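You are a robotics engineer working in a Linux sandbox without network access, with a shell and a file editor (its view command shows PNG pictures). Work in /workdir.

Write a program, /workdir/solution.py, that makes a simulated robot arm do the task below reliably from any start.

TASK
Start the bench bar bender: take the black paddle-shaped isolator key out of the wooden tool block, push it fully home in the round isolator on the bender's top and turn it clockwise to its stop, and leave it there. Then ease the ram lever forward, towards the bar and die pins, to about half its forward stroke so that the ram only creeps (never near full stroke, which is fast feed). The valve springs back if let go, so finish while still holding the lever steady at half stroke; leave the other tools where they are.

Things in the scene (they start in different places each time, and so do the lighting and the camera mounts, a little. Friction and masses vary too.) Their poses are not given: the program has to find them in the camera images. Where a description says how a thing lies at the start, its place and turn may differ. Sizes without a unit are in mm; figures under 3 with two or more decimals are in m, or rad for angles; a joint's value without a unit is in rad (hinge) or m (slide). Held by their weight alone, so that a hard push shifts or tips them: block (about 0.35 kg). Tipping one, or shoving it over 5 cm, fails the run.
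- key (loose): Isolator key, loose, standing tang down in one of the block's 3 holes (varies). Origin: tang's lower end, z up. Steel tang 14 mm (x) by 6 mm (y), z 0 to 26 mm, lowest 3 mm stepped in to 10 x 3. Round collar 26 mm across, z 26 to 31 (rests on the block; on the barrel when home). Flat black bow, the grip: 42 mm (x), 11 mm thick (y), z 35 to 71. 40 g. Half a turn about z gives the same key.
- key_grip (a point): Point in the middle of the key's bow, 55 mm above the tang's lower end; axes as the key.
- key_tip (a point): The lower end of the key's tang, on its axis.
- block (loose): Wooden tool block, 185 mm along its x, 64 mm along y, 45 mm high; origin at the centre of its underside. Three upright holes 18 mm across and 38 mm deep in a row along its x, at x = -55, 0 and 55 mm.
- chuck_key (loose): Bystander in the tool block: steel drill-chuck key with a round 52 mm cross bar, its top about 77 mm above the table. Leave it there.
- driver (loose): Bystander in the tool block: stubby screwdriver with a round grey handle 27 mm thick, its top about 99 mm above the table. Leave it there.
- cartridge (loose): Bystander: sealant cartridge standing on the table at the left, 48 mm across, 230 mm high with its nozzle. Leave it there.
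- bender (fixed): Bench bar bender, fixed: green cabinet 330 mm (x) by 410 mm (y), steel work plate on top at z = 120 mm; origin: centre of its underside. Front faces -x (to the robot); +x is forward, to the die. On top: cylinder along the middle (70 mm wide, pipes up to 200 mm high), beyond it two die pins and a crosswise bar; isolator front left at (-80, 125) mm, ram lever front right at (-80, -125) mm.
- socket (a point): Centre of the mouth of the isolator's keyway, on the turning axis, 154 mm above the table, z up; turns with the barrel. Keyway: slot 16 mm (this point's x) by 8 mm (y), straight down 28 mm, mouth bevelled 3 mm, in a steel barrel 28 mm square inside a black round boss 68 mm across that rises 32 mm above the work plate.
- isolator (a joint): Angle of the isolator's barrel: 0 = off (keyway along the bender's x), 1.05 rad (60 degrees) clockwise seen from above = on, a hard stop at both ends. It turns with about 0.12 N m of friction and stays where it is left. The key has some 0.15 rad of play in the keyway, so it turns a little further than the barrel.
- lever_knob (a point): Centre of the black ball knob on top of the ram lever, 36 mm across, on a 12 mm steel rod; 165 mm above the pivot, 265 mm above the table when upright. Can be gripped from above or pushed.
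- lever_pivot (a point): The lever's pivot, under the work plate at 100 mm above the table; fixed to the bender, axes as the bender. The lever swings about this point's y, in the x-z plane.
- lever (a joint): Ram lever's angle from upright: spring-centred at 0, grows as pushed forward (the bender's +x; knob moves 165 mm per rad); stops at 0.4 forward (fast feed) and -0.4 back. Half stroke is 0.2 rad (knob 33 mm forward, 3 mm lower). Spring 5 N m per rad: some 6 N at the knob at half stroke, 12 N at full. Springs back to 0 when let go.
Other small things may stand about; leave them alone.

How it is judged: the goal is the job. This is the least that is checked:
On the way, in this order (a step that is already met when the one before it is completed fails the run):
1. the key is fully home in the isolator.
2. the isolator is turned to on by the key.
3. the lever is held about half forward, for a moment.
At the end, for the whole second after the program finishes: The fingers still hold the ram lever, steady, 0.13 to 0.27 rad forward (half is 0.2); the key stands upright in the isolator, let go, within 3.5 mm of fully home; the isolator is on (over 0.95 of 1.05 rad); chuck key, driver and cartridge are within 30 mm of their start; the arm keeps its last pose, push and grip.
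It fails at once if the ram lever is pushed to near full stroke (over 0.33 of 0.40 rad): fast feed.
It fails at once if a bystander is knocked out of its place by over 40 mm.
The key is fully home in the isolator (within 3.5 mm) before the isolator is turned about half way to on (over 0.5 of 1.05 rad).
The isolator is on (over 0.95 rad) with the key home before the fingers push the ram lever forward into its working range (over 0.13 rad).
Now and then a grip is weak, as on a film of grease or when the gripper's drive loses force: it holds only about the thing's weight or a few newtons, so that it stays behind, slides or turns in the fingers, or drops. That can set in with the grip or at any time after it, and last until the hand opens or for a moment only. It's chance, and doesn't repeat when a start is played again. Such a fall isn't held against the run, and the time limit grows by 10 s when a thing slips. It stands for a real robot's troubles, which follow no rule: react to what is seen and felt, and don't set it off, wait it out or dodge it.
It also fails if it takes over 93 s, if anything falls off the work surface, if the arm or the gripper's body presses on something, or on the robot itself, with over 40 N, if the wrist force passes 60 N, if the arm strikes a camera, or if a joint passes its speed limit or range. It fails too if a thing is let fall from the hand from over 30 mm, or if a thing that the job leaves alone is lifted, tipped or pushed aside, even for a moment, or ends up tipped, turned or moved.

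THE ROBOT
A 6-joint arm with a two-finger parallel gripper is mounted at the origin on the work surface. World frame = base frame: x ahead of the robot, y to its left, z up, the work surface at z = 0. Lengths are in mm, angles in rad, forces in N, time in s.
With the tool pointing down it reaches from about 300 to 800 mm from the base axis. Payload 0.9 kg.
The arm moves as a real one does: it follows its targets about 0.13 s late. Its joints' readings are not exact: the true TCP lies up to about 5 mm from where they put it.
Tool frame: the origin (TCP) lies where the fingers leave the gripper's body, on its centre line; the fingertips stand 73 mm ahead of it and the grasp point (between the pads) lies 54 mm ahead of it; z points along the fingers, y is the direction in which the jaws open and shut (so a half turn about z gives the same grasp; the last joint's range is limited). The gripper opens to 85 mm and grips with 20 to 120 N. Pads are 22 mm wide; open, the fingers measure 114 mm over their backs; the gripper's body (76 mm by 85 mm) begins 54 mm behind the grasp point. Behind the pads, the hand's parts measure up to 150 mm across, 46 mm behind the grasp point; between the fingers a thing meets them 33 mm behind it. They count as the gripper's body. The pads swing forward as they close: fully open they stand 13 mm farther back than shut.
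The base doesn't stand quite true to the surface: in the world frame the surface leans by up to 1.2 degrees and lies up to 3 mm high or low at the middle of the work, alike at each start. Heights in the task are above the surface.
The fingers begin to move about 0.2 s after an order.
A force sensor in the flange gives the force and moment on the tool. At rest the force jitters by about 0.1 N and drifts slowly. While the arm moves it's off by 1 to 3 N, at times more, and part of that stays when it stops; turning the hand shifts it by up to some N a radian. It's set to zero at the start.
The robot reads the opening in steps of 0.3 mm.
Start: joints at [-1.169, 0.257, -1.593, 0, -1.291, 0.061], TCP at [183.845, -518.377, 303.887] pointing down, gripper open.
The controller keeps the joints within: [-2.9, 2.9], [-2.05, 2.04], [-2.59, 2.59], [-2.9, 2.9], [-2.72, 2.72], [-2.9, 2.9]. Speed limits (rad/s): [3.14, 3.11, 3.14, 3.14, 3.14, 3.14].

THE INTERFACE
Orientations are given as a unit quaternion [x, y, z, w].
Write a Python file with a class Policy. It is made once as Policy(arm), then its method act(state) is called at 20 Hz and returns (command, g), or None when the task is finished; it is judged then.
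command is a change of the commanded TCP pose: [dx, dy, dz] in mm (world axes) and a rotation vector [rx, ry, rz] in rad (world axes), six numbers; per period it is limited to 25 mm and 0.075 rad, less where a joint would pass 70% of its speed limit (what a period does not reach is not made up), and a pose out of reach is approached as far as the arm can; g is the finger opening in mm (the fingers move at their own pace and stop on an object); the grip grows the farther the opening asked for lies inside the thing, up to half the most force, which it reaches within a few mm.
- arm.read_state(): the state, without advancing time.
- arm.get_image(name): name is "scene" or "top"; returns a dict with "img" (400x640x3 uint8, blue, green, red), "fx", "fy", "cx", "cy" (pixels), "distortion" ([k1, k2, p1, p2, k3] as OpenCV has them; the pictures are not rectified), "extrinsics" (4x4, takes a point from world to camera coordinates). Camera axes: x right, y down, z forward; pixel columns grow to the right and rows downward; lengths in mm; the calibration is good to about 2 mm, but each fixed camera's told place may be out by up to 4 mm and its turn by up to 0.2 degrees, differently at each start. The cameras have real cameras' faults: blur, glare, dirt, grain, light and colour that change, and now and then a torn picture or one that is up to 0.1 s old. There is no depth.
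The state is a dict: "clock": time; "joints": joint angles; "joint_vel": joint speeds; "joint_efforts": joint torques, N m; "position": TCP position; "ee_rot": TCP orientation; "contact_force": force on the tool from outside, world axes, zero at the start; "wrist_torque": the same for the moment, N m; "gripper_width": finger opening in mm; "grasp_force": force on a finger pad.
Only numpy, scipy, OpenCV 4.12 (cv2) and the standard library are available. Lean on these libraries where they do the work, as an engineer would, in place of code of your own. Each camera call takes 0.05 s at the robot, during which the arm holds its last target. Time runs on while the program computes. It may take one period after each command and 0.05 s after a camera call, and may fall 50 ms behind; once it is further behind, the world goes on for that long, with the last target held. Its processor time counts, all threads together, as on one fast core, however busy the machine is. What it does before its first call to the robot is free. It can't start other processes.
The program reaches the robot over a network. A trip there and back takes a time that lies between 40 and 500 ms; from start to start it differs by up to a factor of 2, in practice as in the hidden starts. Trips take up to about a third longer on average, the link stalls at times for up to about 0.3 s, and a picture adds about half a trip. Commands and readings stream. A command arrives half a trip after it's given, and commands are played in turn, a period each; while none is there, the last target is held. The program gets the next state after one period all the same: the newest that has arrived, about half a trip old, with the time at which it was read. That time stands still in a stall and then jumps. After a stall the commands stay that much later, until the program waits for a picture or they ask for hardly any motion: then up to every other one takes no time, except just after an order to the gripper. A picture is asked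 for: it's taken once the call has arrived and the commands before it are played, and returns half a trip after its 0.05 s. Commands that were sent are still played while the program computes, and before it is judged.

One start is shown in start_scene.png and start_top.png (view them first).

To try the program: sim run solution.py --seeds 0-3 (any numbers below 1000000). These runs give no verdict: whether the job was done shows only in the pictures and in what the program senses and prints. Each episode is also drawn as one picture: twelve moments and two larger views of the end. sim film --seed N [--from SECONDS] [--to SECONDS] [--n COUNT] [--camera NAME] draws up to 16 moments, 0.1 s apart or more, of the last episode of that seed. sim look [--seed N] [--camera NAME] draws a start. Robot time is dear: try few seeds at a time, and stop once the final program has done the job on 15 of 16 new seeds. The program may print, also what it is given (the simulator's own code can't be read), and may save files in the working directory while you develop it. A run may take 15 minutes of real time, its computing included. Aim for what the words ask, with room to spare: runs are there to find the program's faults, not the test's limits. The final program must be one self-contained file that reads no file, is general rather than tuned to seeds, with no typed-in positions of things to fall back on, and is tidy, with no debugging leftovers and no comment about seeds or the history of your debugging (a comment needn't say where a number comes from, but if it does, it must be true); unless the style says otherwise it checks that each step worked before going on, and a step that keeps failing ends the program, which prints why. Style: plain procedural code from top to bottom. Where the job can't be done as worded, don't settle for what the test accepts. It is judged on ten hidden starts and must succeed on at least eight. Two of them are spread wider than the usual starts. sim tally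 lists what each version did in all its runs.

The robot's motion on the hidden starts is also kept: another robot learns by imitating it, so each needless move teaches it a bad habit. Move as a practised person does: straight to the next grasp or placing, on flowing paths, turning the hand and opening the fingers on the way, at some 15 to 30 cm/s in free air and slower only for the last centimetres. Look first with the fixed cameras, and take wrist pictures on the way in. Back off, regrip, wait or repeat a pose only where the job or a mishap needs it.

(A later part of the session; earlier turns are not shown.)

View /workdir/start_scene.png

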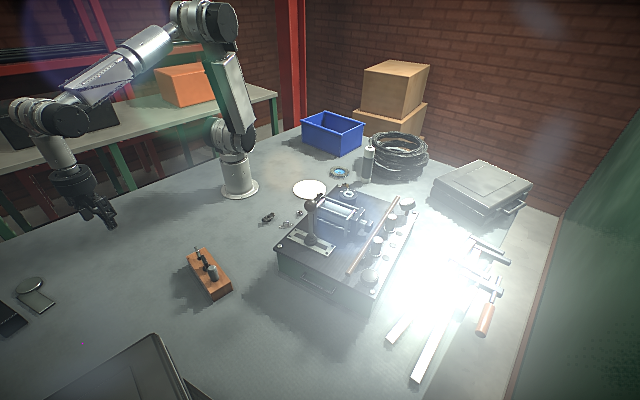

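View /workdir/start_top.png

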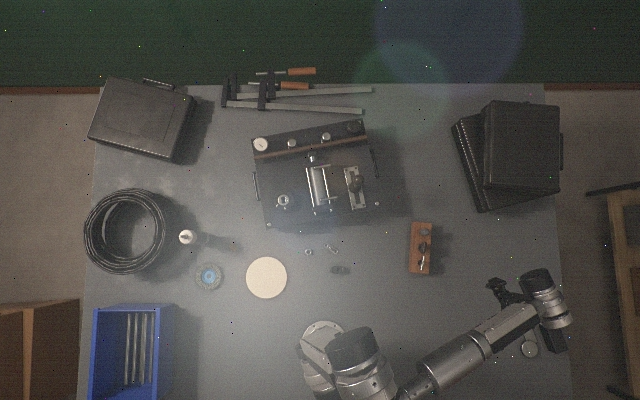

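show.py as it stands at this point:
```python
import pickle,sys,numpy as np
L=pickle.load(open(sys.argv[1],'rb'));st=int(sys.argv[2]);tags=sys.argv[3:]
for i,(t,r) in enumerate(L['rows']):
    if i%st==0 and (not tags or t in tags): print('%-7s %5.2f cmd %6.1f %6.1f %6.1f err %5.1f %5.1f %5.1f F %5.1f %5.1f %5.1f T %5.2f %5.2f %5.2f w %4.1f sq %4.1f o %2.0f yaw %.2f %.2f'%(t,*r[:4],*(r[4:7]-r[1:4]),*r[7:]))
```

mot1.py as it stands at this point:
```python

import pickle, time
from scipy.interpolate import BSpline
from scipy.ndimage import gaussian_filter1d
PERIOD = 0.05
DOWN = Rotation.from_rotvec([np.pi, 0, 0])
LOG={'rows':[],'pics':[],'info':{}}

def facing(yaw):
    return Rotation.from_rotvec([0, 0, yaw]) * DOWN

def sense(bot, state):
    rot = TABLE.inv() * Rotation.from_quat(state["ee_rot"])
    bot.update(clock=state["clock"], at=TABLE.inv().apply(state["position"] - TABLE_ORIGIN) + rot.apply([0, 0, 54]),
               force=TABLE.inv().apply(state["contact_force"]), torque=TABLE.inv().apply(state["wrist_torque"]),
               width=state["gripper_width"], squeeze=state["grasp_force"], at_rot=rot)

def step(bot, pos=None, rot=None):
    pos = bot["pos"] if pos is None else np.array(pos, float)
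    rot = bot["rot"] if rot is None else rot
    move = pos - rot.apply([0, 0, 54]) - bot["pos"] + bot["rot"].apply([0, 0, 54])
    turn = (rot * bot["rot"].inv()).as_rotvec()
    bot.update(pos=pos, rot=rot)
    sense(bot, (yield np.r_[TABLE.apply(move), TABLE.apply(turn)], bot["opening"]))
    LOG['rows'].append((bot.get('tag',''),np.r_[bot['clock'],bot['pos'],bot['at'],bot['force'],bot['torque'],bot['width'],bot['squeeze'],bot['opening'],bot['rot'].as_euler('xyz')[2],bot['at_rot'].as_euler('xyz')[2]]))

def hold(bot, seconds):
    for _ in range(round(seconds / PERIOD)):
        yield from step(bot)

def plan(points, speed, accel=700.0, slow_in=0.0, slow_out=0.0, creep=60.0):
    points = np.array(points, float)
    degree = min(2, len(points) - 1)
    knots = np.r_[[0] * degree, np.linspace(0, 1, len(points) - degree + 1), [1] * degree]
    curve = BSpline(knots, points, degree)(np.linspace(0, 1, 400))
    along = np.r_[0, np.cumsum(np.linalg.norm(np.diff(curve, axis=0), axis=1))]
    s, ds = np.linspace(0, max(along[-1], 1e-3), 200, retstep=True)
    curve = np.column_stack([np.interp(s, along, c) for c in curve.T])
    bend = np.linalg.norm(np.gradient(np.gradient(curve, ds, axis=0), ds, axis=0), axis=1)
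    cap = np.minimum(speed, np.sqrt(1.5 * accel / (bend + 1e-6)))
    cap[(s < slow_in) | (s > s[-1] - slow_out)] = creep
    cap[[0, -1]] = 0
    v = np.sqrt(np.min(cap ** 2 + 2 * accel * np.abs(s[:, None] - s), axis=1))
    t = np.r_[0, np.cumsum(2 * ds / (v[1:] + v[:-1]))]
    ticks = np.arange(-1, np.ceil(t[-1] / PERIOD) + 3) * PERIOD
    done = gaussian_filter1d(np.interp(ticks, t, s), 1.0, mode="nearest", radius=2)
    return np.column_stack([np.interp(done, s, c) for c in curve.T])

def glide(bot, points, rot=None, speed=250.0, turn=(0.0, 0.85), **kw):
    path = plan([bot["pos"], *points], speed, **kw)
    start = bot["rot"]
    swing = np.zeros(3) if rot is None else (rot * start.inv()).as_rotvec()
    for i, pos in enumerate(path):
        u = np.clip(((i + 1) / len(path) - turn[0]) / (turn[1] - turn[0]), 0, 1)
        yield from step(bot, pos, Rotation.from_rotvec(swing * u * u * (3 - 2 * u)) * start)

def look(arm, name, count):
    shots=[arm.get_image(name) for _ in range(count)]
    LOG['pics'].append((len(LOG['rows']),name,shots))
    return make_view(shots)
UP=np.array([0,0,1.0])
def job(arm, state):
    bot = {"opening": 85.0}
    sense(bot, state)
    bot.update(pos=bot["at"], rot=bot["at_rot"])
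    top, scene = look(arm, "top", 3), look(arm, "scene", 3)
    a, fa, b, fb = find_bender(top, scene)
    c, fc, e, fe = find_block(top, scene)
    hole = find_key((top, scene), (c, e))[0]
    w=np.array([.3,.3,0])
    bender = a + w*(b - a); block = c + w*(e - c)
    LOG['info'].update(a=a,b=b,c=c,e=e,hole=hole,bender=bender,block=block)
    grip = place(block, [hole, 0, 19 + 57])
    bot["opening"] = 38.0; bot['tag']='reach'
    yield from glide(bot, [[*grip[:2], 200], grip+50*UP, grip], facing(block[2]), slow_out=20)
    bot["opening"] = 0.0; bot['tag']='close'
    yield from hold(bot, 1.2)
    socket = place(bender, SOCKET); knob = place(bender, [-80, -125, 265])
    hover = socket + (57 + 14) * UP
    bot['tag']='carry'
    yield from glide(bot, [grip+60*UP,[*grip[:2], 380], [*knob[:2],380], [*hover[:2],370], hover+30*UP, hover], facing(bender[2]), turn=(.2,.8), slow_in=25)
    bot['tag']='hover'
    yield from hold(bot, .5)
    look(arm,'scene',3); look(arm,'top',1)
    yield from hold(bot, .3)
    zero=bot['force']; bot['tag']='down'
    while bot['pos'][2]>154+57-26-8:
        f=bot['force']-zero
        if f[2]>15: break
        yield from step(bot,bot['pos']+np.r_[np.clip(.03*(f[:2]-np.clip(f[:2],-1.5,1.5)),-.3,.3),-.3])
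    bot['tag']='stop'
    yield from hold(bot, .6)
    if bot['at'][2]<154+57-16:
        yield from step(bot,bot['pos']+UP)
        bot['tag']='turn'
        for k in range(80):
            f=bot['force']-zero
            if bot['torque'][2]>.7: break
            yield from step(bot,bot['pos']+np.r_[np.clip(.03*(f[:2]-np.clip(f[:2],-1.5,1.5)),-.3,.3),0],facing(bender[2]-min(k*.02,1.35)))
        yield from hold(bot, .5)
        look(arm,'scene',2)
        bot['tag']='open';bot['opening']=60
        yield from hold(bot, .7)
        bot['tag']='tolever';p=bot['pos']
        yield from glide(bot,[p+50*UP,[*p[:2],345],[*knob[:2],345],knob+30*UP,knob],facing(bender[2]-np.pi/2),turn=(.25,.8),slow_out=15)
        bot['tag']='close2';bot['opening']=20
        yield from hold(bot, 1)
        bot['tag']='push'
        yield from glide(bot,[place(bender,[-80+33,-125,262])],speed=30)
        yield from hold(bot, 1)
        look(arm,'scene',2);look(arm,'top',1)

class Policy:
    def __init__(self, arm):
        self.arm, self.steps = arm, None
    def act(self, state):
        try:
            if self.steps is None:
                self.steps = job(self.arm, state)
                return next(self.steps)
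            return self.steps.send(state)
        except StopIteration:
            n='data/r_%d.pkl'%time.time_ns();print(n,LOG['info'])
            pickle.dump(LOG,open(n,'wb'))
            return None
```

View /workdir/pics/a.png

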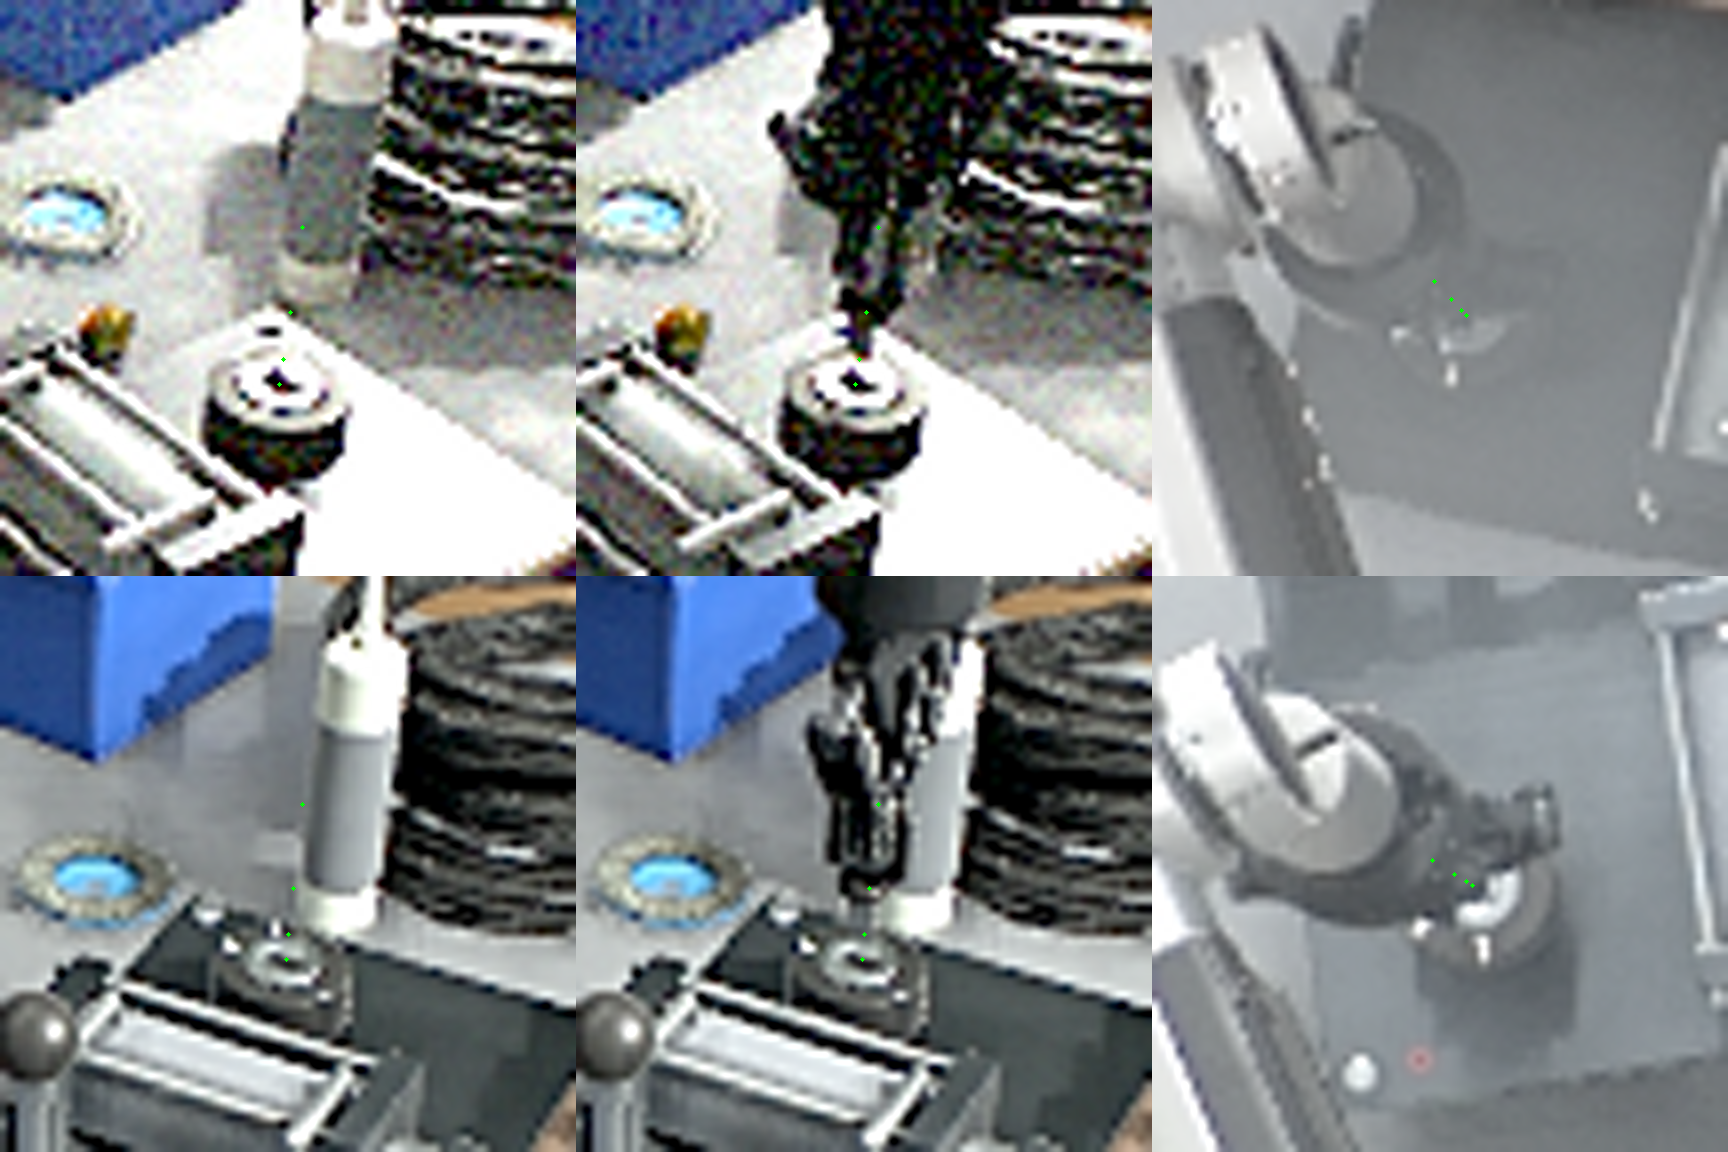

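```bash
cd /workdir; python3 - <<'E'
s=open('mot1.py').read()
a=s.index("    grip = place(block, [hole"); b=s.index("class Policy")
s=s[:a]+'''    H=55
    grip = place(block, [hole, 0, 19 + H])
    bot["opening"] = 38.0; bot['tag']='reach'
    yield from glide(bot, [[*grip[:2], 200], grip+50*UP, grip], facing(block[2]), slow_out=12)
    bot["opening"] = 0.0; bot['tag']='close'
    yield from hold(bot, .7)
    socket = place(bender, SOCKET); knob = place(bender, [-80, -125, 265])
    hover = socket + (H + 10) * UP
    bot['tag']='carry'
    yield from glide(bot, [grip+60*UP,[*grip[:2], 370], [*knob[:2],375], [*hover[:2],350], hover+30*UP, hover], facing(bender[2]), turn=(.2,.8), slow_in=20)
    bot['tag']='hover'
    yield from hold(bot, .3)
    look(arm,'scene',2)
    yield from hold(bot, .1)
    zero=bot['force'],bot['torque']; bot['tag']='down'
    ok=False
    for dx,dy in ((0,0),(0,-6),(0,6),(7,0),(-7,0)):
        if dx or dy:
            yield from glide(bot,[[*bot['pos'][:2],hover[2]-4],hover+[dx,dy,-4]],speed=40)
        still=0
        for k in range(160):
            f=bot['force']-zero[0]
            p=give(bot,zero)
            p[2]=max(p[2]-1.0,bot['at'][2]-5) if f[2]<16 else p[2]+.02*(f[2]-16)
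            z=bot['at'][2]
            yield from step(bot,p)
            still=still+1 if f[2]>10 and z-bot['at'][2]<.1 else 0
            if bot['at'][2]<154+H-21 and f[2]>8: ok=True;break
            if still>16 or bot['at'][2]<154+H-36: break
        if ok or bot['width']<5: break
    if ok:
        LOG['info']['home']=bot['at']-socket
        yield from step(bot,[*bot['pos'][:2],bot['at'][2]-1])
        bot['tag']='turn'
        for k in range(60):
            if bot['torque'][2]-zero[1][2]>.6: break
            yield from step(bot,give(bot,zero),facing(bender[2]-min(k*.035,1.32)))
        yield from hold(bot, .3)
        bot['tag']='open';bot['opening']=70
        yield from hold(bot, .45)
        bot['tag']='tolever';p=bot['pos']
        yield from glide(bot,[p+45*UP,[*p[:2],272],place(bender,[-80,-60,268]),knob],facing(bender[2]-np.pi/2),turn=(.25,.7),slow_out=8)
        bot['tag']='close2';bot['opening']=20
        yield from hold(bot, .7)
        bot['tag']='push';r0=bot['rot']
        for u in np.linspace(0,1,26):
            an=.21*u*u*(3-2*u)
            yield from step(bot,place(bender,[-80+165*np.sin(an),-125,100+165*np.cos(an)]),Rotation.from_rotvec(place((0,0,bender[2]),[0,an,0]))*r0)
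        yield from hold(bot, .6)
        look(arm,'scene',2);look(arm,'top',1)

def give(bot,zero):
    t=bot['torque']-zero[1]
    side=np.array([-t[1],t[0]])/.24
    n=np.linalg.norm(side)
    p=bot['pos'].copy()
    if n>.8:
        want=bot['at'][:2]+side*(1-.8/n)/3.0
        p[:2]+=np.clip(.4*(want-p[:2]),-.7,.7)
    return p

'''+s[b:]
s=s.replace("print(n,LOG['info'])","I=LOG['info'];print(n,'home',I.get('home'),'b-a',(I['b']-I['a'])[:2].round(1))")
open('mot2.py','w').write(s)
E
cat vis.py mot2.py > dev2.py; sim run dev2.py --seeds 0-3
```

```text
seed 0: ran (23.42 s, 0.15 s of it while the program computed)
  peaks (forces smoothed over 0.04 s; joint_speed as a share of its limit): {'wrist_N': 23.65, 'joint_speed': 0.21}
  printed:
    data/r_1799217716231314213.pkl home [ 2.82424625 -2.8129435  32.38099566] b-a [-0.4  4.1]
seed 1: ran (23.36 s, 0.16 s of it while the program computed)
  peaks (forces smoothed over 0.04 s; joint_speed as a share of its limit): {'wrist_N': 24.51, 'joint_speed': 0.21}
  printed:
    data/r_1799217716361768987.pkl home [ 1.96241805 -3.28998813 32.31990981] b-a [ 6.1 -4.9]
seed 2: ran (23.85 s, 0.15 s of it while the program computed)
  peaks (forces smoothed over 0.04 s; joint_speed as a share of its limit): {'wrist_N': 23.66, 'joint_speed': 0.21}
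  printed:
    data/r_1799217718241337461.pkl home [ 1.55246568 -3.31122904 30.88371752] b-a [-4.8  2.8]
seed 3: ran (24.2 s, 0.17 s of it while the program computed)
  peaks (forces smoothed over 0.04 s; joint_speed as a share of its limit): {'wrist_N': 26.62, 'joint_speed': 0.21}
  printed:
    data/r_1799217716877885136.pkl home [ 4.44313508  0.96176264 32.07394097] b-a [1.5 2.5]
seed 0 drawn, picture: /workdir/pics/film_22_0.png
seed 1 drawn, picture: /workdir/pics/film_22_1.png
seed 2 drawn, picture: /workdir/pics/film_22_2.png
seed 3 drawn, picture: /workdir/pics/film_22_3.png
4 run
```

```bash
cd /workdir; python3 show.py data/r_1799217716231314213.pkl 2 down turn open close2 push;  python3 show.py data/r_1799217716877885136.pkl 3 down turn open tolever close2 push
```

View /workdir/pics/film_22_3.png

```text
down    10.72 cmd  560.9  191.3  217.0 err   0.1  -0.2   2.6 F  -5.6  -1.9  -0.0 T -0.05  0.19  0.05 w 10.0 sq 59.3 o  0 yaw -0.20 -0.20
down    10.81 cmd  560.9  191.3  215.0 err   0.2  -0.2   4.5 F  -5.7  -2.0   0.1 T -0.04  0.18  0.03 w 10.0 sq 59.3 o  0 yaw -0.20 -0.20
down    10.92 cmd  560.9  191.3  214.1 err   0.2  -0.2   4.2 F  -5.2  -1.8  -0.4 T -0.05  0.18  0.04 w 10.0 sq 59.3 o  0 yaw -0.20 -0.20
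down    11.02 cmd  560.9  191.3  212.6 err   0.1  -0.2   3.8 F  -5.3  -1.9  -0.9 T -0.06  0.18  0.04 w 10.0 sq 59.3 o  0 yaw -0.20 -0.20
down    11.11 cmd  560.9  191.3  210.6 err   0.0  -0.2   4.4 F  -6.1  -2.2  -1.2 T -0.07  0.20  0.04 w 10.0 sq 59.3 o  0 yaw -0.20 -0.20
down    11.21 cmd  560.9  191.3  209.4 err   0.1  -0.2   4.5 F  -6.2  -1.5  -1.2 T -0.07  0.19  0.04 w 10.0 sq 59.3 o  0 yaw -0.20 -0.20
down    11.32 cmd  560.9  191.3  208.0 err   0.1  -0.2   4.1 F  -6.5  -2.3  -1.0 T -0.06  0.19  0.04 w 10.0 sq 59.3 o  0 yaw -0.20 -0.20
down    11.43 cmd  560.9  191.3  206.3 err   0.1  -0.2   4.2 F  -5.8  -2.1  -0.9 T -0.06  0.19  0.04 w 10.0 sq 59.3 o  0 yaw -0.20 -0.20
down    11.51 cmd  560.9  191.3  205.0 err   0.4  -0.1   4.7 F  -5.2  -3.2   2.7 T -0.42  0.06  0.05 w 10.0 sq 59.9 o  0 yaw -0.20 -0.20
down    11.61 cmd  561.3  190.8  204.5 err   0.3   0.4   4.8 F  -6.1  -6.0  10.9 T -1.06  0.22  0.05 w 10.0 sq 61.0 o  0 yaw -0.20 -0.20
down    11.72 cmd  561.5  190.2  204.1 err   0.4   0.8   4.5 F  -3.8  -9.0   9.0 T -1.67 -0.13  0.03 w 10.0 sq 60.7 o  0 yaw -0.20 -0.20
down    11.81 cmd  562.0  189.3  203.2 err   0.2   1.4   4.9 F  -5.0  -9.1  14.2 T -1.76  0.08  0.04 w 10.0 sq 61.4 o  0 yaw -0.20 -0.20
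down    11.92 cmd  562.2  188.8  203.0 err   0.1   1.9   4.9 F  -4.9  -9.8  14.2 T -1.92  0.16  0.04 w 10.0 sq 61.4 o  0 yaw -0.20 -0.20
down    12.02 cmd  562.4  188.4  202.9 err   0.3   1.9   4.7 F  -5.3 -10.7  14.3 T -2.04  0.17  0.04 w 10.0 sq 61.5 o  0 yaw -0.20 -0.19
down    12.12 cmd  562.6  188.0  202.3 err   0.4   1.8   4.9 F  -6.0  -8.4  16.5 T -1.59  0.36  0.04 w 10.0 sq 61.9 o  0 yaw -0.20 -0.19
down    12.20 cmd  562.7  187.9  202.2 err   0.4   1.6   4.7 F  -5.8  -8.6  13.8 T -1.61  0.20  0.04 w 10.0 sq 61.5 o  0 yaw -0.20 -0.19
down    12.32 cmd  563.4  187.6  201.0 err  -0.2   1.3   2.9 F  -2.8  -5.2   1.0 T -1.03 -0.59  0.05 w 10.0 sq 59.7 o  0 yaw -0.20 -0.19
down    12.42 cmd  563.8  187.8  199.0 err  -0.6   1.2   4.3 F  -3.3  -5.3   1.0 T -0.99 -0.54  0.05 w 10.0 sq 59.7 o  0 yaw -0.20 -0.19
down    12.51 cmd  563.9  187.8  198.1 err  -0.6   1.1   4.7 F  -3.7  -4.2   0.8 T -0.83 -0.28  0.04 w 10.0 sq 59.6 o  0 yaw -0.20 -0.19
down    12.62 cmd  563.8  188.0  196.8 err  -0.4   0.8   3.9 F  -4.4  -4.2   0.9 T -0.71 -0.14  0.05 w 10.0 sq 59.6 o  0 yaw -0.20 -0.19
down    12.72 cmd  563.8  188.1  194.8 err  -0.3   0.6   4.1 F  -4.6  -3.4  -0.3 T -0.48 -0.10  0.04 w 10.0 sq 59.5 o  0 yaw -0.20 -0.19
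down    12.81 cmd  563.7  188.3  193.3 err  -0.2   0.3   4.6 F  -4.5  -2.0   0.1 T -0.34  0.02  0.04 w 10.0 sq 59.5 o  0 yaw -0.20 -0.20
down    12.92 cmd  563.7  188.4  192.1 err  -0.1   0.1   4.1 F  -5.3  -3.0  -0.3 T -0.26  0.08  0.05 w 10.0 sq 59.4 o  0 yaw -0.20 -0.20
down    13.02 cmd  563.6  188.4  190.4 err  -0.1   0.1   4.0 F  -4.5  -2.9  -0.4 T -0.18  0.07  0.04 w 10.0 sq 59.4 o  0 yaw -0.20 -0.20
down    13.12 cmd  563.6  188.4  188.8 err  -0.1   0.1   4.4 F  -5.4  -2.1   0.1 T -0.18  0.12  0.05 w 10.0 sq 59.4 o  0 yaw -0.20 -0.20
down    13.22 cmd  563.6  188.4  187.4 err  -0.1   0.1   4.2 F  -5.5  -2.4  -0.1 T -0.16  0.14  0.04 w 10.0 sq 59.4 o  0 yaw -0.20 -0.20
down    13.31 cmd  563.6  188.4  185.9 err  -0.1   0.0   4.2 F  -5.8  -2.5  -0.7 T -0.12  0.18  0.04 w 10.0 sq 59.4 o  0 yaw -0.20 -0.20
down    13.43 cmd  563.6  188.4  184.2 err  -0.0   0.0   4.2 F  -6.4  -1.3  -0.1 T -0.07  0.21  0.05 w 10.0 sq 59.4 o  0 yaw -0.20 -0.20
down    13.51 cmd  563.6  188.4  182.9 err  -0.0   0.0   4.3 F  -6.5  -1.2  -0.2 T -0.06  0.21  0.05 w 10.0 sq 59.4 o  0 yaw -0.20 -0.20
down    13.62 cmd  563.6  188.4  181.5 err   0.1   0.0   4.9 F  -8.4  -2.4   9.6 T -0.19  0.72  0.06 w 10.0 sq 60.8 o  0 yaw -0.20 -0.20
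down    13.71 cmd  563.5  188.4  185.4 err   0.3   0.1   1.0 F -10.4  -3.8  14.9 T -0.40  1.17  0.06 w 10.0 sq 61.7 o  0 yaw -0.20 -0.20
turn    13.82 cmd  562.8  188.1  185.4 err   1.1   0.4   0.9 F -12.2  -4.6  21.7 T -0.60  1.63  0.05 w 10.0 sq 62.8 o  0 yaw -0.23 -0.20
turn    13.92 cmd  562.4  187.9  185.4 err   1.5   0.6   0.9 F -12.8  -4.5  22.5 T -0.62  1.68  0.06 w 10.0 sq 62.9 o  0 yaw -0.30 -0.20
turn    14.02 cmd  562.2  187.8  185.4 err   1.8   0.5   0.9 F  -9.6  -5.2  21.2 T -0.81  1.02  0.13 w 10.0 sq 62.7 o  0 yaw -0.37 -0.22
turn    14.11 cmd  562.9  187.5  185.4 err   1.3   0.5   0.9 F  -8.3  -5.5  20.7 T -0.93  0.83  0.13 w 10.0 sq 62.5 o  0 yaw -0.44 -0.26
turn    14.22 cmd  563.2  187.0  185.4 err   1.1   0.5   0.9 F  -8.2  -6.9  20.2 T -1.18  0.91  0.14 w 10.0 sq 62.5 o  0 yaw -0.51 -0.34
turn    14.32 cmd  563.3  186.4  185.4 err   1.0   0.8   0.9 F  -9.7  -4.8  20.9 T -0.85  1.17  0.17 w 10.0 sq 62.6 o  0 yaw -0.58 -0.40
turn    14.41 cmd  563.2  186.3  185.4 err   1.2   0.7   0.9 F  -9.0  -3.8  20.6 T -0.53  1.32  0.17 w 10.0 sq 62.6 o  0 yaw -0.65 -0.47
turn    14.52 cmd  563.0  186.5  185.4 err   1.3   0.3   0.9 F -10.4  -0.3  21.3 T -0.09  1.53  0.17 w 10.0 sq 62.7 o  0 yaw -0.72 -0.54
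turn    14.62 cmd  562.8  186.6  185.4 err   1.5   0.0   0.9 F -10.4  -1.6  20.5 T -0.18  1.57  0.17 w 10.0 sq 62.7 o  0 yaw -0.79 -0.62
turn    14.72 cmd  562.7  186.5  185.4 err   1.5   0.1   0.9 F -10.2  -2.2  21.1 T -0.36  1.56  0.18 w 10.0 sq 62.7 o  0 yaw -0.86 -0.68
turn    14.82 cmd  562.7  186.3  185.4 err   1.5   0.3   0.9 F  -9.9  -2.5  21.8 T -0.58  1.54  0.16 w 10.0 sq 62.7 o  0 yaw -0.93 -0.75
turn    14.92 cmd  562.6  186.0  185.4 err   1.5   0.5   0.9 F  -9.0  -4.3  20.6 T -0.75  1.54  0.16 w 10.0 sq 62.7 o  0 yaw -1.00 -0.82
turn    15.02 cmd  562.5  185.8  185.4 err   1.5   0.6   0.9 F  -8.5  -2.6  19.7 T -0.45  1.38  0.17 w 10.0 sq 62.6 o  0 yaw -1.07 -0.89
turn    15.12 cmd  562.6  185.9  185.4 err   1.3   0.4   0.9 F  -7.3  -0.5  20.2 T -0.22  1.24  0.15 w 10.0 sq 62.5 o  0 yaw -1.14 -0.96
turn    15.21 cmd  562.6  186.0  185.4 err   1.2   0.2   0.9 F  -6.7  -0.6  20.2 T -0.09  1.19  0.14 w 10.0 sq 62.5 o  0 yaw -1.21 -1.03
turn    15.30 cmd  562.6  186.1  185.4 err   1.2   0.1   0.9 F  -7.5  -1.2  20.1 T -0.25  1.47  0.15 w 10.0 sq 62.5 o  0 yaw -1.28 -1.09
turn    15.43 cmd  562.2  185.9  185.4 err   1.5   0.2   0.9 F  -7.0  -1.4  21.3 T -0.35  1.69  0.16 w 10.0 sq 62.6 o  0 yaw -1.35 -1.18
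turn    15.52 cmd  561.9  185.8  185.4 err   1.7   0.3   0.9 F  -8.8  -2.1  21.3 T -0.37  1.77  0.15 w 10.0 sq 62.6 o  0 yaw -1.42 -1.24
turn    15.62 cmd  561.7  185.8  185.4 err   1.7   0.3   0.9 F  -4.4  -1.1  21.7 T -0.23  1.45  0.15 w 10.0 sq 62.6 o  0 yaw -1.49 -1.31
turn    15.71 cmd  562.0  185.9  185.4 err   1.2   0.1   0.9 F  -2.0   0.6  19.9 T  0.06  0.88  0.16 w 10.0 sq 62.4 o  0 yaw -1.52 -1.38
turn    15.82 cmd  562.3  186.0  185.4 err   0.7  -0.2   0.9 F  -2.1   0.1  18.1 T  0.07  0.72  0.34 w 10.0 sq 62.3 o  0 yaw -1.52 -1.45
turn    15.91 cmd  562.5  185.9  185.4 err   0.5  -0.1   0.9 F  -1.9  -0.6  18.0 T -0.27  0.72  0.59 w 10.0 sq 62.6 o  0 yaw -1.52 -1.49
turn    16.02 cmd  562.5  185.8  185.4 err   0.5   0.0   0.9 F  -2.4  -1.0  18.4 T -0.21  0.83  0.59 w 10.0 sq 62.6 o  0 yaw -1.52 -1.51
turn    16.10 cmd  562.5  185.8  185.4 err   0.5   0.1   0.9 F  -2.4   0.2  18.7 T  0.03  0.97  0.59 w 10.0 sq 62.6 o  0 yaw -1.52 -1.51
turn    16.22 cmd  562.5  185.8  185.4 err   0.5   0.1   0.9 F  -3.0   0.3  18.6 T  0.07  0.98  0.60 w 10.0 sq 62.7 o  0 yaw -1.52 -1.51
open    16.32 cmd  562.5  185.8  185.4 err   0.5   0.1   0.9 F  -3.1   0.2  18.6 T  0.07  0.98  0.61 w 10.0 sq 62.6 o 70 yaw -1.52 -1.51
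open    16.40 cmd  562.5  185.8  185.4 err   0.5   0.1   0.9 F  -3.1   0.2  18.5 T  0.06  0.98  0.60 w 10.0 sq 62.6 o 70 yaw -1.52 -1.51
open    16.52 cmd  562.5  185.8  185.4 err   0.5   0.1   0.9 F  -3.1   0.4  18.8 T  0.06  0.98  0.61 w 10.0 sq 62.6 o 70 yaw -1.52 -1.51
open    16.62 cmd  562.5  185.8  185.4 err   0.5   0.1   0.8 F   0.9   0.8   6.1 T  0.10  0.00  0.12 w 11.4 sq  4.6 o 70 yaw -1.52 -1.51
open    16.72 cmd  562.5  185.8  185.4 err   0.1  -0.3  -0.2 F   0.8   0.7  -0.4 T  0.01 -0.03  0.01 w 25.9 sq  0.0 o 70 yaw -1.52 -1.52
close2  18.81 cmd  512.1  -53.9  265.0 err   1.2   6.5   1.7 F   3.3   0.1   0.2 T -0.04 -0.10  0.00 w 70.0 sq  0.0 o 20 yaw -1.77 -1.77
close2  18.92 cmd  512.1  -53.9  265.0 err   0.3   1.8   1.0 F   3.5  -1.3  -0.2 T -0.06 -0.12  0.00 w 70.0 sq  0.0 o 20 yaw -1.77 -1.77
close2  19.01 cmd  512.1  -53.9  265.0 err   0.1   0.5   0.7 F   2.7  -1.5  -0.7 T -0.04 -0.10  0.01 w 70.0 sq  0.0 o 20 yaw -1.77 -1.77
close2  19.12 cmd  512.1  -53.9  265.0 err   0.1   0.3   0.6 F   3.2  -1.1  -0.1 T -0.03 -0.11  0.01 w 68.6 sq  0.0 o 20 yaw -1.77 -1.77
close2  19.21 cmd  512.1  -53.9  265.0 err   0.1   0.3   0.6 F   3.0  -1.0  -0.4 T -0.02 -0.11  0.01 w 55.8 sq  0.0 o 20 yaw -1.77 -1.77
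close2  19.32 cmd  512.1  -53.9  265.0 err   0.2   0.2   0.6 F   3.0  -1.1   0.5 T -0.02 -0.12  0.00 w 39.3 sq  0.0 o 20 yaw -1.77 -1.77
close2  19.41 cmd  512.1  -53.9  265.0 err   0.4   0.1   1.0 F   3.5   0.9   1.3 T  0.33 -0.32  0.01 w 33.5 sq 60.8 o 20 yaw -1.77 -1.77
push    19.52 cmd  512.1  -53.9  265.0 err   0.3   0.1   1.0 F   3.9   0.7   0.2 T  0.35 -0.33  0.01 w 33.5 sq 60.6 o 20 yaw -1.77 -1.77
push    19.62 cmd  512.7  -54.1  265.0 err  -0.3   0.2   1.0 F   3.8   0.9   0.4 T  0.35 -0.34  0.01 w 33.5 sq 60.6 o 20 yaw -1.77 -1.77
push    19.72 cmd  514.5  -54.4  265.0 err  -2.0   0.5   1.1 F   3.9   3.0   0.7 T  0.72 -0.38  0.02 w 33.5 sq 60.6 o 20 yaw -1.77 -1.77
push    19.82 cmd  517.1  -54.9  264.9 err  -4.6   1.0   1.1 F   4.2   4.8   0.9 T  1.07 -0.42 -0.00 w 33.5 sq 60.7 o 20 yaw -1.77 -1.77
push    19.92 cmd  520.3  -55.6  264.8 err  -7.4   1.5   1.3 F   4.9   4.0  -3.9 T  0.92 -0.71 -0.00 w 33.5 sq 60.2 o 20 yaw -1.77 -1.77
push    20.02 cmd  524.1  -56.3  264.5 err  -9.0   1.9   1.6 F   4.2   5.0  -4.3 T  0.95 -0.69 -0.01 w 33.5 sq 60.2 o 20 yaw -1.77 -1.77
push    20.12 cmd  528.1  -57.1  264.2 err -10.1   2.1   1.9 F   3.9   4.6  -2.9 T  0.95 -0.66 -0.03 w 33.5 sq 60.3 o 20 yaw -1.77 -1.77
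push    20.20 cmd  532.1  -57.9  263.7 err -11.3   2.3   2.2 F   3.5   4.4  -2.2 T  0.95 -0.64 -0.04 w 33.5 sq 60.4 o 20 yaw -1.77 -1.77
push    20.32 cmd  536.0  -58.7  263.2 err -10.7   2.2   2.5 F   3.6   4.8  -1.3 T  0.94 -0.61 -0.07 w 33.5 sq 60.4 o 20 yaw -1.77 -1.77
push    20.42 cmd  539.5  -59.4  262.6 err -10.2   2.1   2.8 F   3.2   5.0  -0.9 T  0.96 -0.58 -0.09 w 33.5 sq 60.5 o 20 yaw -1.77 -1.77
push    20.52 cmd  542.4  -60.0  262.1 err  -9.1   1.9   2.9 F   1.6   4.7   0.2 T  0.96 -0.52 -0.12 w 33.5 sq 60.6 o 20 yaw -1.77 -1.77
push    20.62 cmd  544.5  -60.4  261.7 err  -7.5   1.6   2.8 F   2.6   5.2   0.3 T  0.97 -0.50 -0.13 w 33.5 sq 60.7 o 20 yaw -1.77 -1.77
push    20.72 cmd  545.7  -60.6  261.4 err  -5.5   1.2   2.6 F   1.8   5.2   1.1 T  0.99 -0.46 -0.15 w 33.5 sq 60.7 o 20 yaw -1.77 -1.77
push    20.81 cmd  545.9  -60.6  261.4 err  -3.2   0.7   2.2 F   0.4   5.0   2.7 T  0.99 -0.39 -0.17 w 33.5 sq 60.8 o 20 yaw -1.77 -1.77
push    20.92 cmd  545.9  -60.6  261.4 err  -1.3   0.3   1.8 F   0.6   5.2   2.3 T  1.00 -0.34 -0.18 w 33.5 sq 60.9 o 20 yaw -1.77 -1.77
push    21.00 cmd  545.9  -60.6  261.4 err  -0.7   0.2   1.7 F   0.8   5.3   3.1 T  1.00 -0.36 -0.17 w 33.5 sq 60.9 o 20 yaw -1.77 -1.77
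push    21.12 cmd  545.9  -60.6  261.4 err  -0.6   0.2   1.7 F   0.9   5.5   1.2 T  0.95 -0.45 -0.18 w 33.5 sq 60.7 o 20 yaw -1.77 -1.77
push    21.22 cmd  545.9  -60.6  261.4 err  -0.6   0.2   1.7 F   1.3   5.1   1.3 T  0.94 -0.48 -0.17 w 33.5 sq 60.7 o 20 yaw -1.77 -1.77
push    21.30 cmd  545.9  -60.6  261.4 err  -0.6   0.2   1.7 F   1.1   5.5   1.0 T  0.93 -0.49 -0.18 w 33.5 sq 60.7 o 20 yaw -1.77 -1.77
down    10.54 cmd  482.4  168.3  216.0 err   0.1  -0.2   3.6 F  -1.5  -0.1  -0.3 T  0.00  0.02 -0.00 w 10.0 sq 58.7 o  0 yaw 0.03 0.03
down    10.70 cmd  482.4  168.3  214.5 err   0.2  -0.2   4.7 F  -1.3  -0.4  -0.7 T -0.00  0.02 -0.01 w 10.0 sq 58.7 o  0 yaw 0.03 0.03
down    10.86 cmd  482.4  168.3  212.6 err   0.1  -0.2   3.8 F  -1.1   0.2  -0.6 T  0.01  0.01 -0.00 w 10.0 sq 58.7 o  0 yaw 0.03 0.03
down    11.00 cmd  482.4  168.3  210.2 err   0.1  -0.2   4.7 F  -1.1  -0.1  -0.7 T  0.01  0.02 -0.01 w 10.0 sq 58.7 o  0 yaw 0.03 0.03
down    11.08 cmd  482.4  168.3  209.1 err   0.2  -0.2   5.0 F  -1.1   0.3  -1.1 T  0.01  0.01 -0.00 w 10.0 sq 58.7 o  0 yaw 0.03 0.03
down    11.29 cmd  482.4  168.3  207.1 err   0.0  -0.2   3.7 F  -2.0  -0.1  -1.4 T  0.01  0.02 -0.01 w 10.0 sq 58.7 o  0 yaw 0.03 0.03
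down    11.45 cmd  482.4  168.3  205.2 err   0.2  -0.1   4.8 F  -1.7   0.1   0.1 T -0.01 -0.01  0.00 w 10.0 sq 58.9 o  0 yaw 0.03 0.03
down    11.60 cmd  482.8  168.4  204.4 err   0.6   0.2   4.4 F   0.5  -0.2   2.0 T  0.03 -0.50 -0.01 w 10.0 sq 59.2 o  0 yaw 0.03 0.03
down    11.75 cmd  484.3  168.6  202.6 err  -0.1   0.2   4.8 F   3.1  -0.4   5.1 T -0.00 -1.06 -0.00 w 10.0 sq 59.6 o  0 yaw 0.03 0.03
down    11.88 cmd  485.2  168.9  202.1 err  -0.7   0.2   4.9 F   3.0  -0.4   9.6 T -0.04 -0.94 -0.00 w 10.0 sq 60.2 o  0 yaw 0.03 0.03
down    12.05 cmd  485.9  169.0  200.5 err  -0.8   0.2   3.4 F   4.3  -1.1  -0.3 T -0.14 -1.43 -0.00 w 10.0 sq 58.9 o  0 yaw 0.03 0.03
down    12.20 cmd  486.7  169.1  197.5 err  -1.5   0.3   4.4 F   4.8  -1.1   0.1 T -0.22 -1.49  0.01 w 10.0 sq 58.9 o  0 yaw 0.03 0.03
down    12.34 cmd  486.9  169.0  196.3 err  -1.5   0.4   4.4 F   3.5  -2.4   0.3 T -0.43 -1.14 -0.00 w 10.0 sq 58.8 o  0 yaw 0.03 0.03
down    12.50 cmd  486.6  168.9  194.0 err  -0.9   0.7   4.1 F   0.7  -3.8  -0.0 T -0.81 -0.49  0.02 w 10.0 sq 58.8 o  0 yaw 0.03 0.03
down    12.65 cmd  486.3  168.6  192.0 err  -0.3   1.0   4.6 F  -1.3  -3.5  -0.7 T -0.75 -0.01  0.01 w 10.0 sq 58.8 o  0 yaw 0.03 0.03
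down    12.79 cmd  486.1  169.0  190.5 err   0.2   0.4   4.4 F  -1.9  -1.1  -0.1 T -0.25  0.02  0.01 w 10.0 sq 58.8 o  0 yaw 0.03 0.03
down    12.95 cmd  486.2  169.1  188.4 err   0.0  -0.1   4.4 F  -1.0   0.2  -1.4 T  0.01  0.01  0.00 w 10.0 sq 58.8 o  0 yaw 0.03 0.03
down    13.10 cmd  486.2  169.1  186.9 err   0.0  -0.1   4.4 F  -1.7   0.1  -1.1 T  0.01  0.02  0.00 w 10.0 sq 58.8 o  0 yaw 0.03 0.03
down    13.25 cmd  486.2  169.1  185.2 err   0.1  -0.1   4.1 F  -1.7  -0.5  -1.1 T  0.01  0.02 -0.00 w 10.0 sq 58.8 o  0 yaw 0.03 0.03
down    13.40 cmd  486.2  169.1  183.1 err   0.1  -0.1   4.5 F  -1.5  -0.1  -1.0 T  0.01  0.02 -0.00 w 10.0 sq 58.8 o  0 yaw 0.03 0.03
down    13.54 cmd  486.2  169.1  181.7 err   0.1  -0.1   4.4 F  -2.3  -0.1   2.8 T  0.02  0.09  0.00 w 10.0 sq 59.6 o  0 yaw 0.03 0.03
down    13.70 cmd  486.2  169.1  185.1 err   0.7   0.2   1.0 F  -3.8  -0.9  14.8 T -0.18  0.63  0.01 w 10.0 sq 60.9 o  0 yaw 0.03 0.03
turn    13.85 cmd  486.3  169.1  185.1 err   1.1   0.3   0.9 F  -6.0  -2.4  22.4 T -0.40  1.00  0.01 w 10.0 sq 62.3 o  0 yaw -0.04 0.03
turn    14.01 cmd  486.3  168.9  185.1 err   1.2   0.4   0.9 F  -6.0  -1.7  23.9 T -0.35  0.97  0.04 w 10.0 sq 62.5 o  0 yaw -0.14 0.03
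turn    14.16 cmd  486.8  168.7  185.1 err   0.7   0.2   0.9 F  -3.7  -3.3  22.3 T -0.79  0.38  0.08 w 10.0 sq 62.2 o  0 yaw -0.25 -0.03
turn    14.29 cmd  487.0  167.8  185.1 err   0.4   0.5   0.9 F  -2.5  -5.4  20.3 T -1.19  0.48  0.09 w 10.0 sq 62.0 o  0 yaw -0.35 -0.12
turn    14.44 cmd  486.9  166.8  185.1 err   0.5   0.9   0.9 F  -4.0  -4.9  20.0 T -1.04  0.64  0.15 w 10.0 sq 62.0 o  0 yaw -0.46 -0.22
turn    14.61 cmd  486.6  166.6  185.1 err   0.8   0.5   0.9 F  -6.2  -2.6  20.9 T -0.43  1.06  0.15 w 10.0 sq 62.2 o  0 yaw -0.56 -0.34
turn    14.75 cmd  486.1  166.6  185.1 err   1.3   0.0   0.9 F  -7.7   0.2  21.6 T -0.14  1.39  0.15 w 10.0 sq 62.2 o  0 yaw -0.67 -0.44
turn    14.88 cmd  485.7  166.3  185.1 err   1.5   0.2   0.9 F  -8.4  -2.4  22.7 T -0.51  1.46  0.16 w 10.0 sq 62.3 o  0 yaw -0.77 -0.53
turn    15.04 cmd  485.4  165.5  185.1 err   1.6   0.7   0.9 F  -8.5  -6.3  22.5 T -1.10  1.51  0.15 w 10.0 sq 62.4 o  0 yaw -0.88 -0.64
turn    15.20 cmd  485.0  164.7  185.1 err   1.7   1.0   0.9 F  -7.6  -5.1  23.4 T -1.03  1.52  0.16 w 10.0 sq 62.2 o  0 yaw -0.98 -0.75
turn    15.35 cmd  485.0  164.7  185.1 err   1.5   0.6   0.9 F  -6.0  -1.5  20.1 T -0.35  1.27  0.15 w 10.0 sq 62.1 o  0 yaw -1.09 -0.86
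turn    15.50 cmd  484.9  165.0  185.1 err   1.2   0.0   0.9 F  -4.4   1.0  19.1 T  0.14  1.08  0.15 w 10.0 sq 61.9 o  0 yaw -1.19 -0.96
turn    15.65 cmd  484.5  164.9  185.1 err   1.3  -0.1   0.9 F  -6.3  -0.8  22.6 T -0.27  1.65  0.17 w 10.0 sq 62.2 o  0 yaw -1.29 -1.07
turn    15.78 cmd  483.6  164.3  185.1 err   2.0   0.4   0.9 F  -8.7  -3.0  23.2 T -0.58  2.07  0.18 w 10.0 sq 62.4 o  0 yaw -1.29 -1.16
turn    15.94 cmd  482.9  164.0  185.1 err   2.3   0.6   0.9 F  -8.4  -1.9  22.9 T -0.25  1.90  0.53 w 10.0 sq 62.6 o  0 yaw -1.29 -1.26
turn    16.10 cmd  483.5  164.3  185.1 err   1.4   0.1   0.9 F  -3.1  -0.4  17.4 T  0.01  0.74  0.59 w 10.0 sq 62.0 o  0 yaw -1.29 -1.28
turn    16.26 cmd  484.1  164.4  185.1 err   0.6  -0.1   0.9 F  -1.5   0.1  16.7 T  0.14  0.40  0.57 w 10.0 sq 61.8 o  0 yaw -1.29 -1.28
turn    16.40 cmd  484.4  164.5  185.1 err   0.4  -0.1   0.9 F  -1.7  -0.0  16.4 T  0.13  0.42  0.59 w 10.0 sq 61.8 o  0 yaw -1.29 -1.28
turn    16.54 cmd  484.4  164.5  185.1 err   0.3  -0.1   0.9 F  -1.7   0.1  16.5 T  0.13  0.41  0.59 w 10.0 sq 61.8 o  0 yaw -1.29 -1.28
turn    16.69 cmd  484.4  164.5  185.1 err   0.4  -0.1   0.9 F  -1.6   0.1  16.2 T  0.13  0.42  0.59 w 10.0 sq 61.8 o  0 yaw -1.29 -1.28
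open    16.86 cmd  484.4  164.5  185.1 err   0.3  -0.1   0.9 F  -1.7   0.1  16.5 T  0.13  0.41  0.59 w 10.0 sq 61.8 o 70 yaw -1.29 -1.28
open    17.00 cmd  484.4  164.5  185.1 err   0.3  -0.1   0.9 F  -1.6   0.2  16.6 T  0.13  0.42  0.59 w 10.0 sq 61.8 o 70 yaw -1.29 -1.28
open    17.15 cmd  484.4  164.5  185.1 err   0.4  -0.1   0.9 F  -1.5  -0.1  16.5 T  0.13  0.42  0.59 w 10.0 sq 61.8 o 70 yaw -1.29 -1.28
tolever 17.31 cmd  484.4  164.5  185.6 err   0.2  -0.4  -0.0 F   0.4   0.2  -0.3 T  0.02 -0.02  0.00 w 31.0 sq  0.0 o 70 yaw -1.29 -1.29
tolever 17.46 cmd  484.4  164.5  193.8 err   0.2  -0.4  -8.3 F   0.1   0.0  -0.5 T  0.01 -0.01  0.01 w 53.3 sq  0.0 o 70 yaw -1.29 -1.29
tolever 17.61 cmd  484.4  164.5  217.1 err   0.2  -0.3 -31.6 F   0.1  -0.1  -0.5 T  0.01 -0.00 -0.00 w 70.0 sq  0.0 o 70 yaw -1.29 -1.29
tolever 17.75 cmd  484.4  164.5  244.8 err  -2.1  -1.3 -56.6 F   0.6  -0.6  -1.8 T  0.01  0.01 -0.01 w 70.0 sq  0.0 o 70 yaw -1.29 -1.29
tolever 17.88 cmd  484.6  157.0  261.2 err  -1.2   6.6 -53.7 F  -0.9  -0.3  -2.3 T  0.02 -0.01  0.00 w 70.0 sq  0.0 o 70 yaw -1.32 -1.29
tolever 18.03 cmd  485.2  128.9  268.3 err  -0.8  34.9 -32.5 F  -0.1  -1.6  -0.1 T  0.01 -0.01  0.00 w 70.0 sq  0.0 o 70 yaw -1.36 -1.29
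tolever 18.20 cmd  486.0   91.9  270.2 err  -1.5  66.6 -12.9 F   0.7  -0.3  -0.7 T  0.08 -0.01  0.01 w 70.0 sq  0.0 o 70 yaw -1.42 -1.31
tolever 18.33 cmd  486.8   54.4  269.5 err  -0.6  83.7  -2.2 F   0.1   2.4   1.0 T  0.05 -0.02  0.00 w 70.0 sq  0.0 o 70 yaw -1.48 -1.35
tolever 18.51 cmd  487.6   16.9  268.6 err   0.3  80.3   3.7 F   2.3  -0.3   1.1 T -0.01 -0.01  0.01 w 70.0 sq  0.0 o 70 yaw -1.52 -1.42
tolever 18.66 cmd  488.6  -20.5  267.4 err  -0.4  80.3   4.5 F  -0.8   1.6  -0.3 T  0.01 -0.00 -0.00 w 70.0 sq  0.0 o 70 yaw -1.54 -1.48
tolever 18.77 cmd  489.5  -53.7  266.2 err  -1.3  84.5   5.0 F  -0.0  -0.5  -1.5 T  0.01 -0.01 -0.00 w 70.0 sq  0.0 o 70 yaw -1.54 -1.51
tolever 18.95 cmd  490.1  -73.0  265.4 err  -1.1  60.0   4.8 F   1.1   0.4  -0.4 T  0.01 -0.03  0.00 w 70.0 sq  0.0 o 70 yaw -1.54 -1.54
tolever 19.10 cmd  490.3  -80.6  265.0 err  -2.4  33.4   4.2 F  -0.6  -0.8  -1.2 T -0.03  0.01  0.00 w 70.0 sq  0.0 o 70 yaw -1.54 -1.54
tolever 19.25 cmd  490.4  -81.5  265.0 err  -1.8  11.8   3.0 F   0.1  -1.5   0.4 T -0.04 -0.00  0.00 w 70.0 sq  0.0 o 70 yaw -1.54 -1.54
close2  19.40 cmd  490.4  -81.5  265.0 err  -0.8   2.3   1.5 F   0.3  -1.6  -1.0 T -0.02 -0.01 -0.00 w 70.0 sq  0.0 o 20 yaw -1.54 -1.54
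close2  19.55 cmd  490.4  -81.5  265.0 err  -0.3   0.5   0.8 F   0.5  -0.5  -1.0 T  0.00 -0.02 -0.00 w 70.0 sq  0.0 o 20 yaw -1.54 -1.54
close2  19.70 cmd  490.4  -81.5  265.0 err  -0.0   0.3   0.7 F   0.6  -0.4  -0.8 T  0.01 -0.01 -0.00 w 65.3 sq  0.0 o 20 yaw -1.54 -1.54
close2  19.85 cmd  490.4  -81.5  265.0 err   0.0   0.2   0.6 F   0.4  -0.6  -0.8 T  0.02 -0.01  0.00 w 43.2 sq  0.0 o 20 yaw -1.54 -1.54
push    20.00 cmd  490.4  -81.5  265.0 err   0.5   0.1   1.1 F  -1.2   3.3   1.4 T  0.53  0.38  0.00 w 33.5 sq 60.9 o 20 yaw -1.54 -1.54
push    20.16 cmd  491.7  -81.5  265.0 err  -0.9   0.0   1.1 F  -1.1   3.0   1.0 T  0.53  0.37  0.00 w 33.5 sq 60.9 o 20 yaw -1.54 -1.54
push    20.31 cmd  495.4  -81.4  264.9 err  -4.5  -0.1   1.1 F  -1.9   4.9   4.0 T  0.85  0.44  0.01 w 33.5 sq 61.1 o 20 yaw -1.54 -1.54
push    20.43 cmd  500.6  -81.2  264.7 err  -8.8  -0.3   1.3 F  -2.1   7.5   2.5 T  1.36  0.55  0.00 w 33.5 sq 61.1 o 20 yaw -1.54 -1.54
push    20.59 cmd  506.6  -81.0  264.2 err -11.8  -0.5   1.8 F  -1.8  13.2   3.6 T  2.40  0.50  0.03 w 33.5 sq 61.2 o 20 yaw -1.54 -1.54
push    20.74 cmd  512.7  -80.8  263.5 err -13.1  -0.5   2.3 F  -4.0   8.3   4.7 T  1.72  0.59  0.05 w 33.5 sq 61.3 o 20 yaw -1.54 -1.54
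push    20.90 cmd  518.2  -80.7  262.6 err -12.4  -0.5   2.7 F  -2.9   9.4   5.9 T  1.78  0.62 -0.00 w 33.5 sq 61.3 o 20 yaw -1.54 -1.54
push    21.05 cmd  522.4  -80.5  261.9 err -10.5  -0.5   2.8 F  -4.1   9.6   6.0 T  1.77  0.68 -0.08 w 33.5 sq 61.4 o 20 yaw -1.54 -1.54
push    21.20 cmd  524.6  -80.5  261.4 err  -7.1  -0.4   2.5 F  -2.6   9.8   7.5 T  1.77  0.72 -0.14 w 33.5 sq 61.5 o 20 yaw -1.54 -1.54
push    21.36 cmd  524.7  -80.5  261.4 err  -2.6  -0.3   1.7 F  -3.9   9.8   8.3 T  1.77  0.77 -0.20 w 33.5 sq 61.6 o 20 yaw -1.54 -1.54
push    21.51 cmd  524.7  -80.5  261.4 err  -0.1  -0.2   1.2 F  -3.6   9.8   9.7 T  1.78  0.83 -0.23 w 33.5 sq 61.6 o 20 yaw -1.54 -1.54
push    21.66 cmd  524.7  -80.5  261.4 err   0.3  -0.2   1.1 F  -4.3   8.9   7.7 T  1.74  0.74 -0.23 w 33.5 sq 61.5 o 20 yaw -1.54 -1.54
push    21.81 cmd  524.7  -80.5  261.4 err   0.3  -0.2   1.1 F  -4.0   9.1   7.5 T  1.72  0.69 -0.22 w 33.5 sq 61.5 o 20 yaw -1.54 -1.54
```

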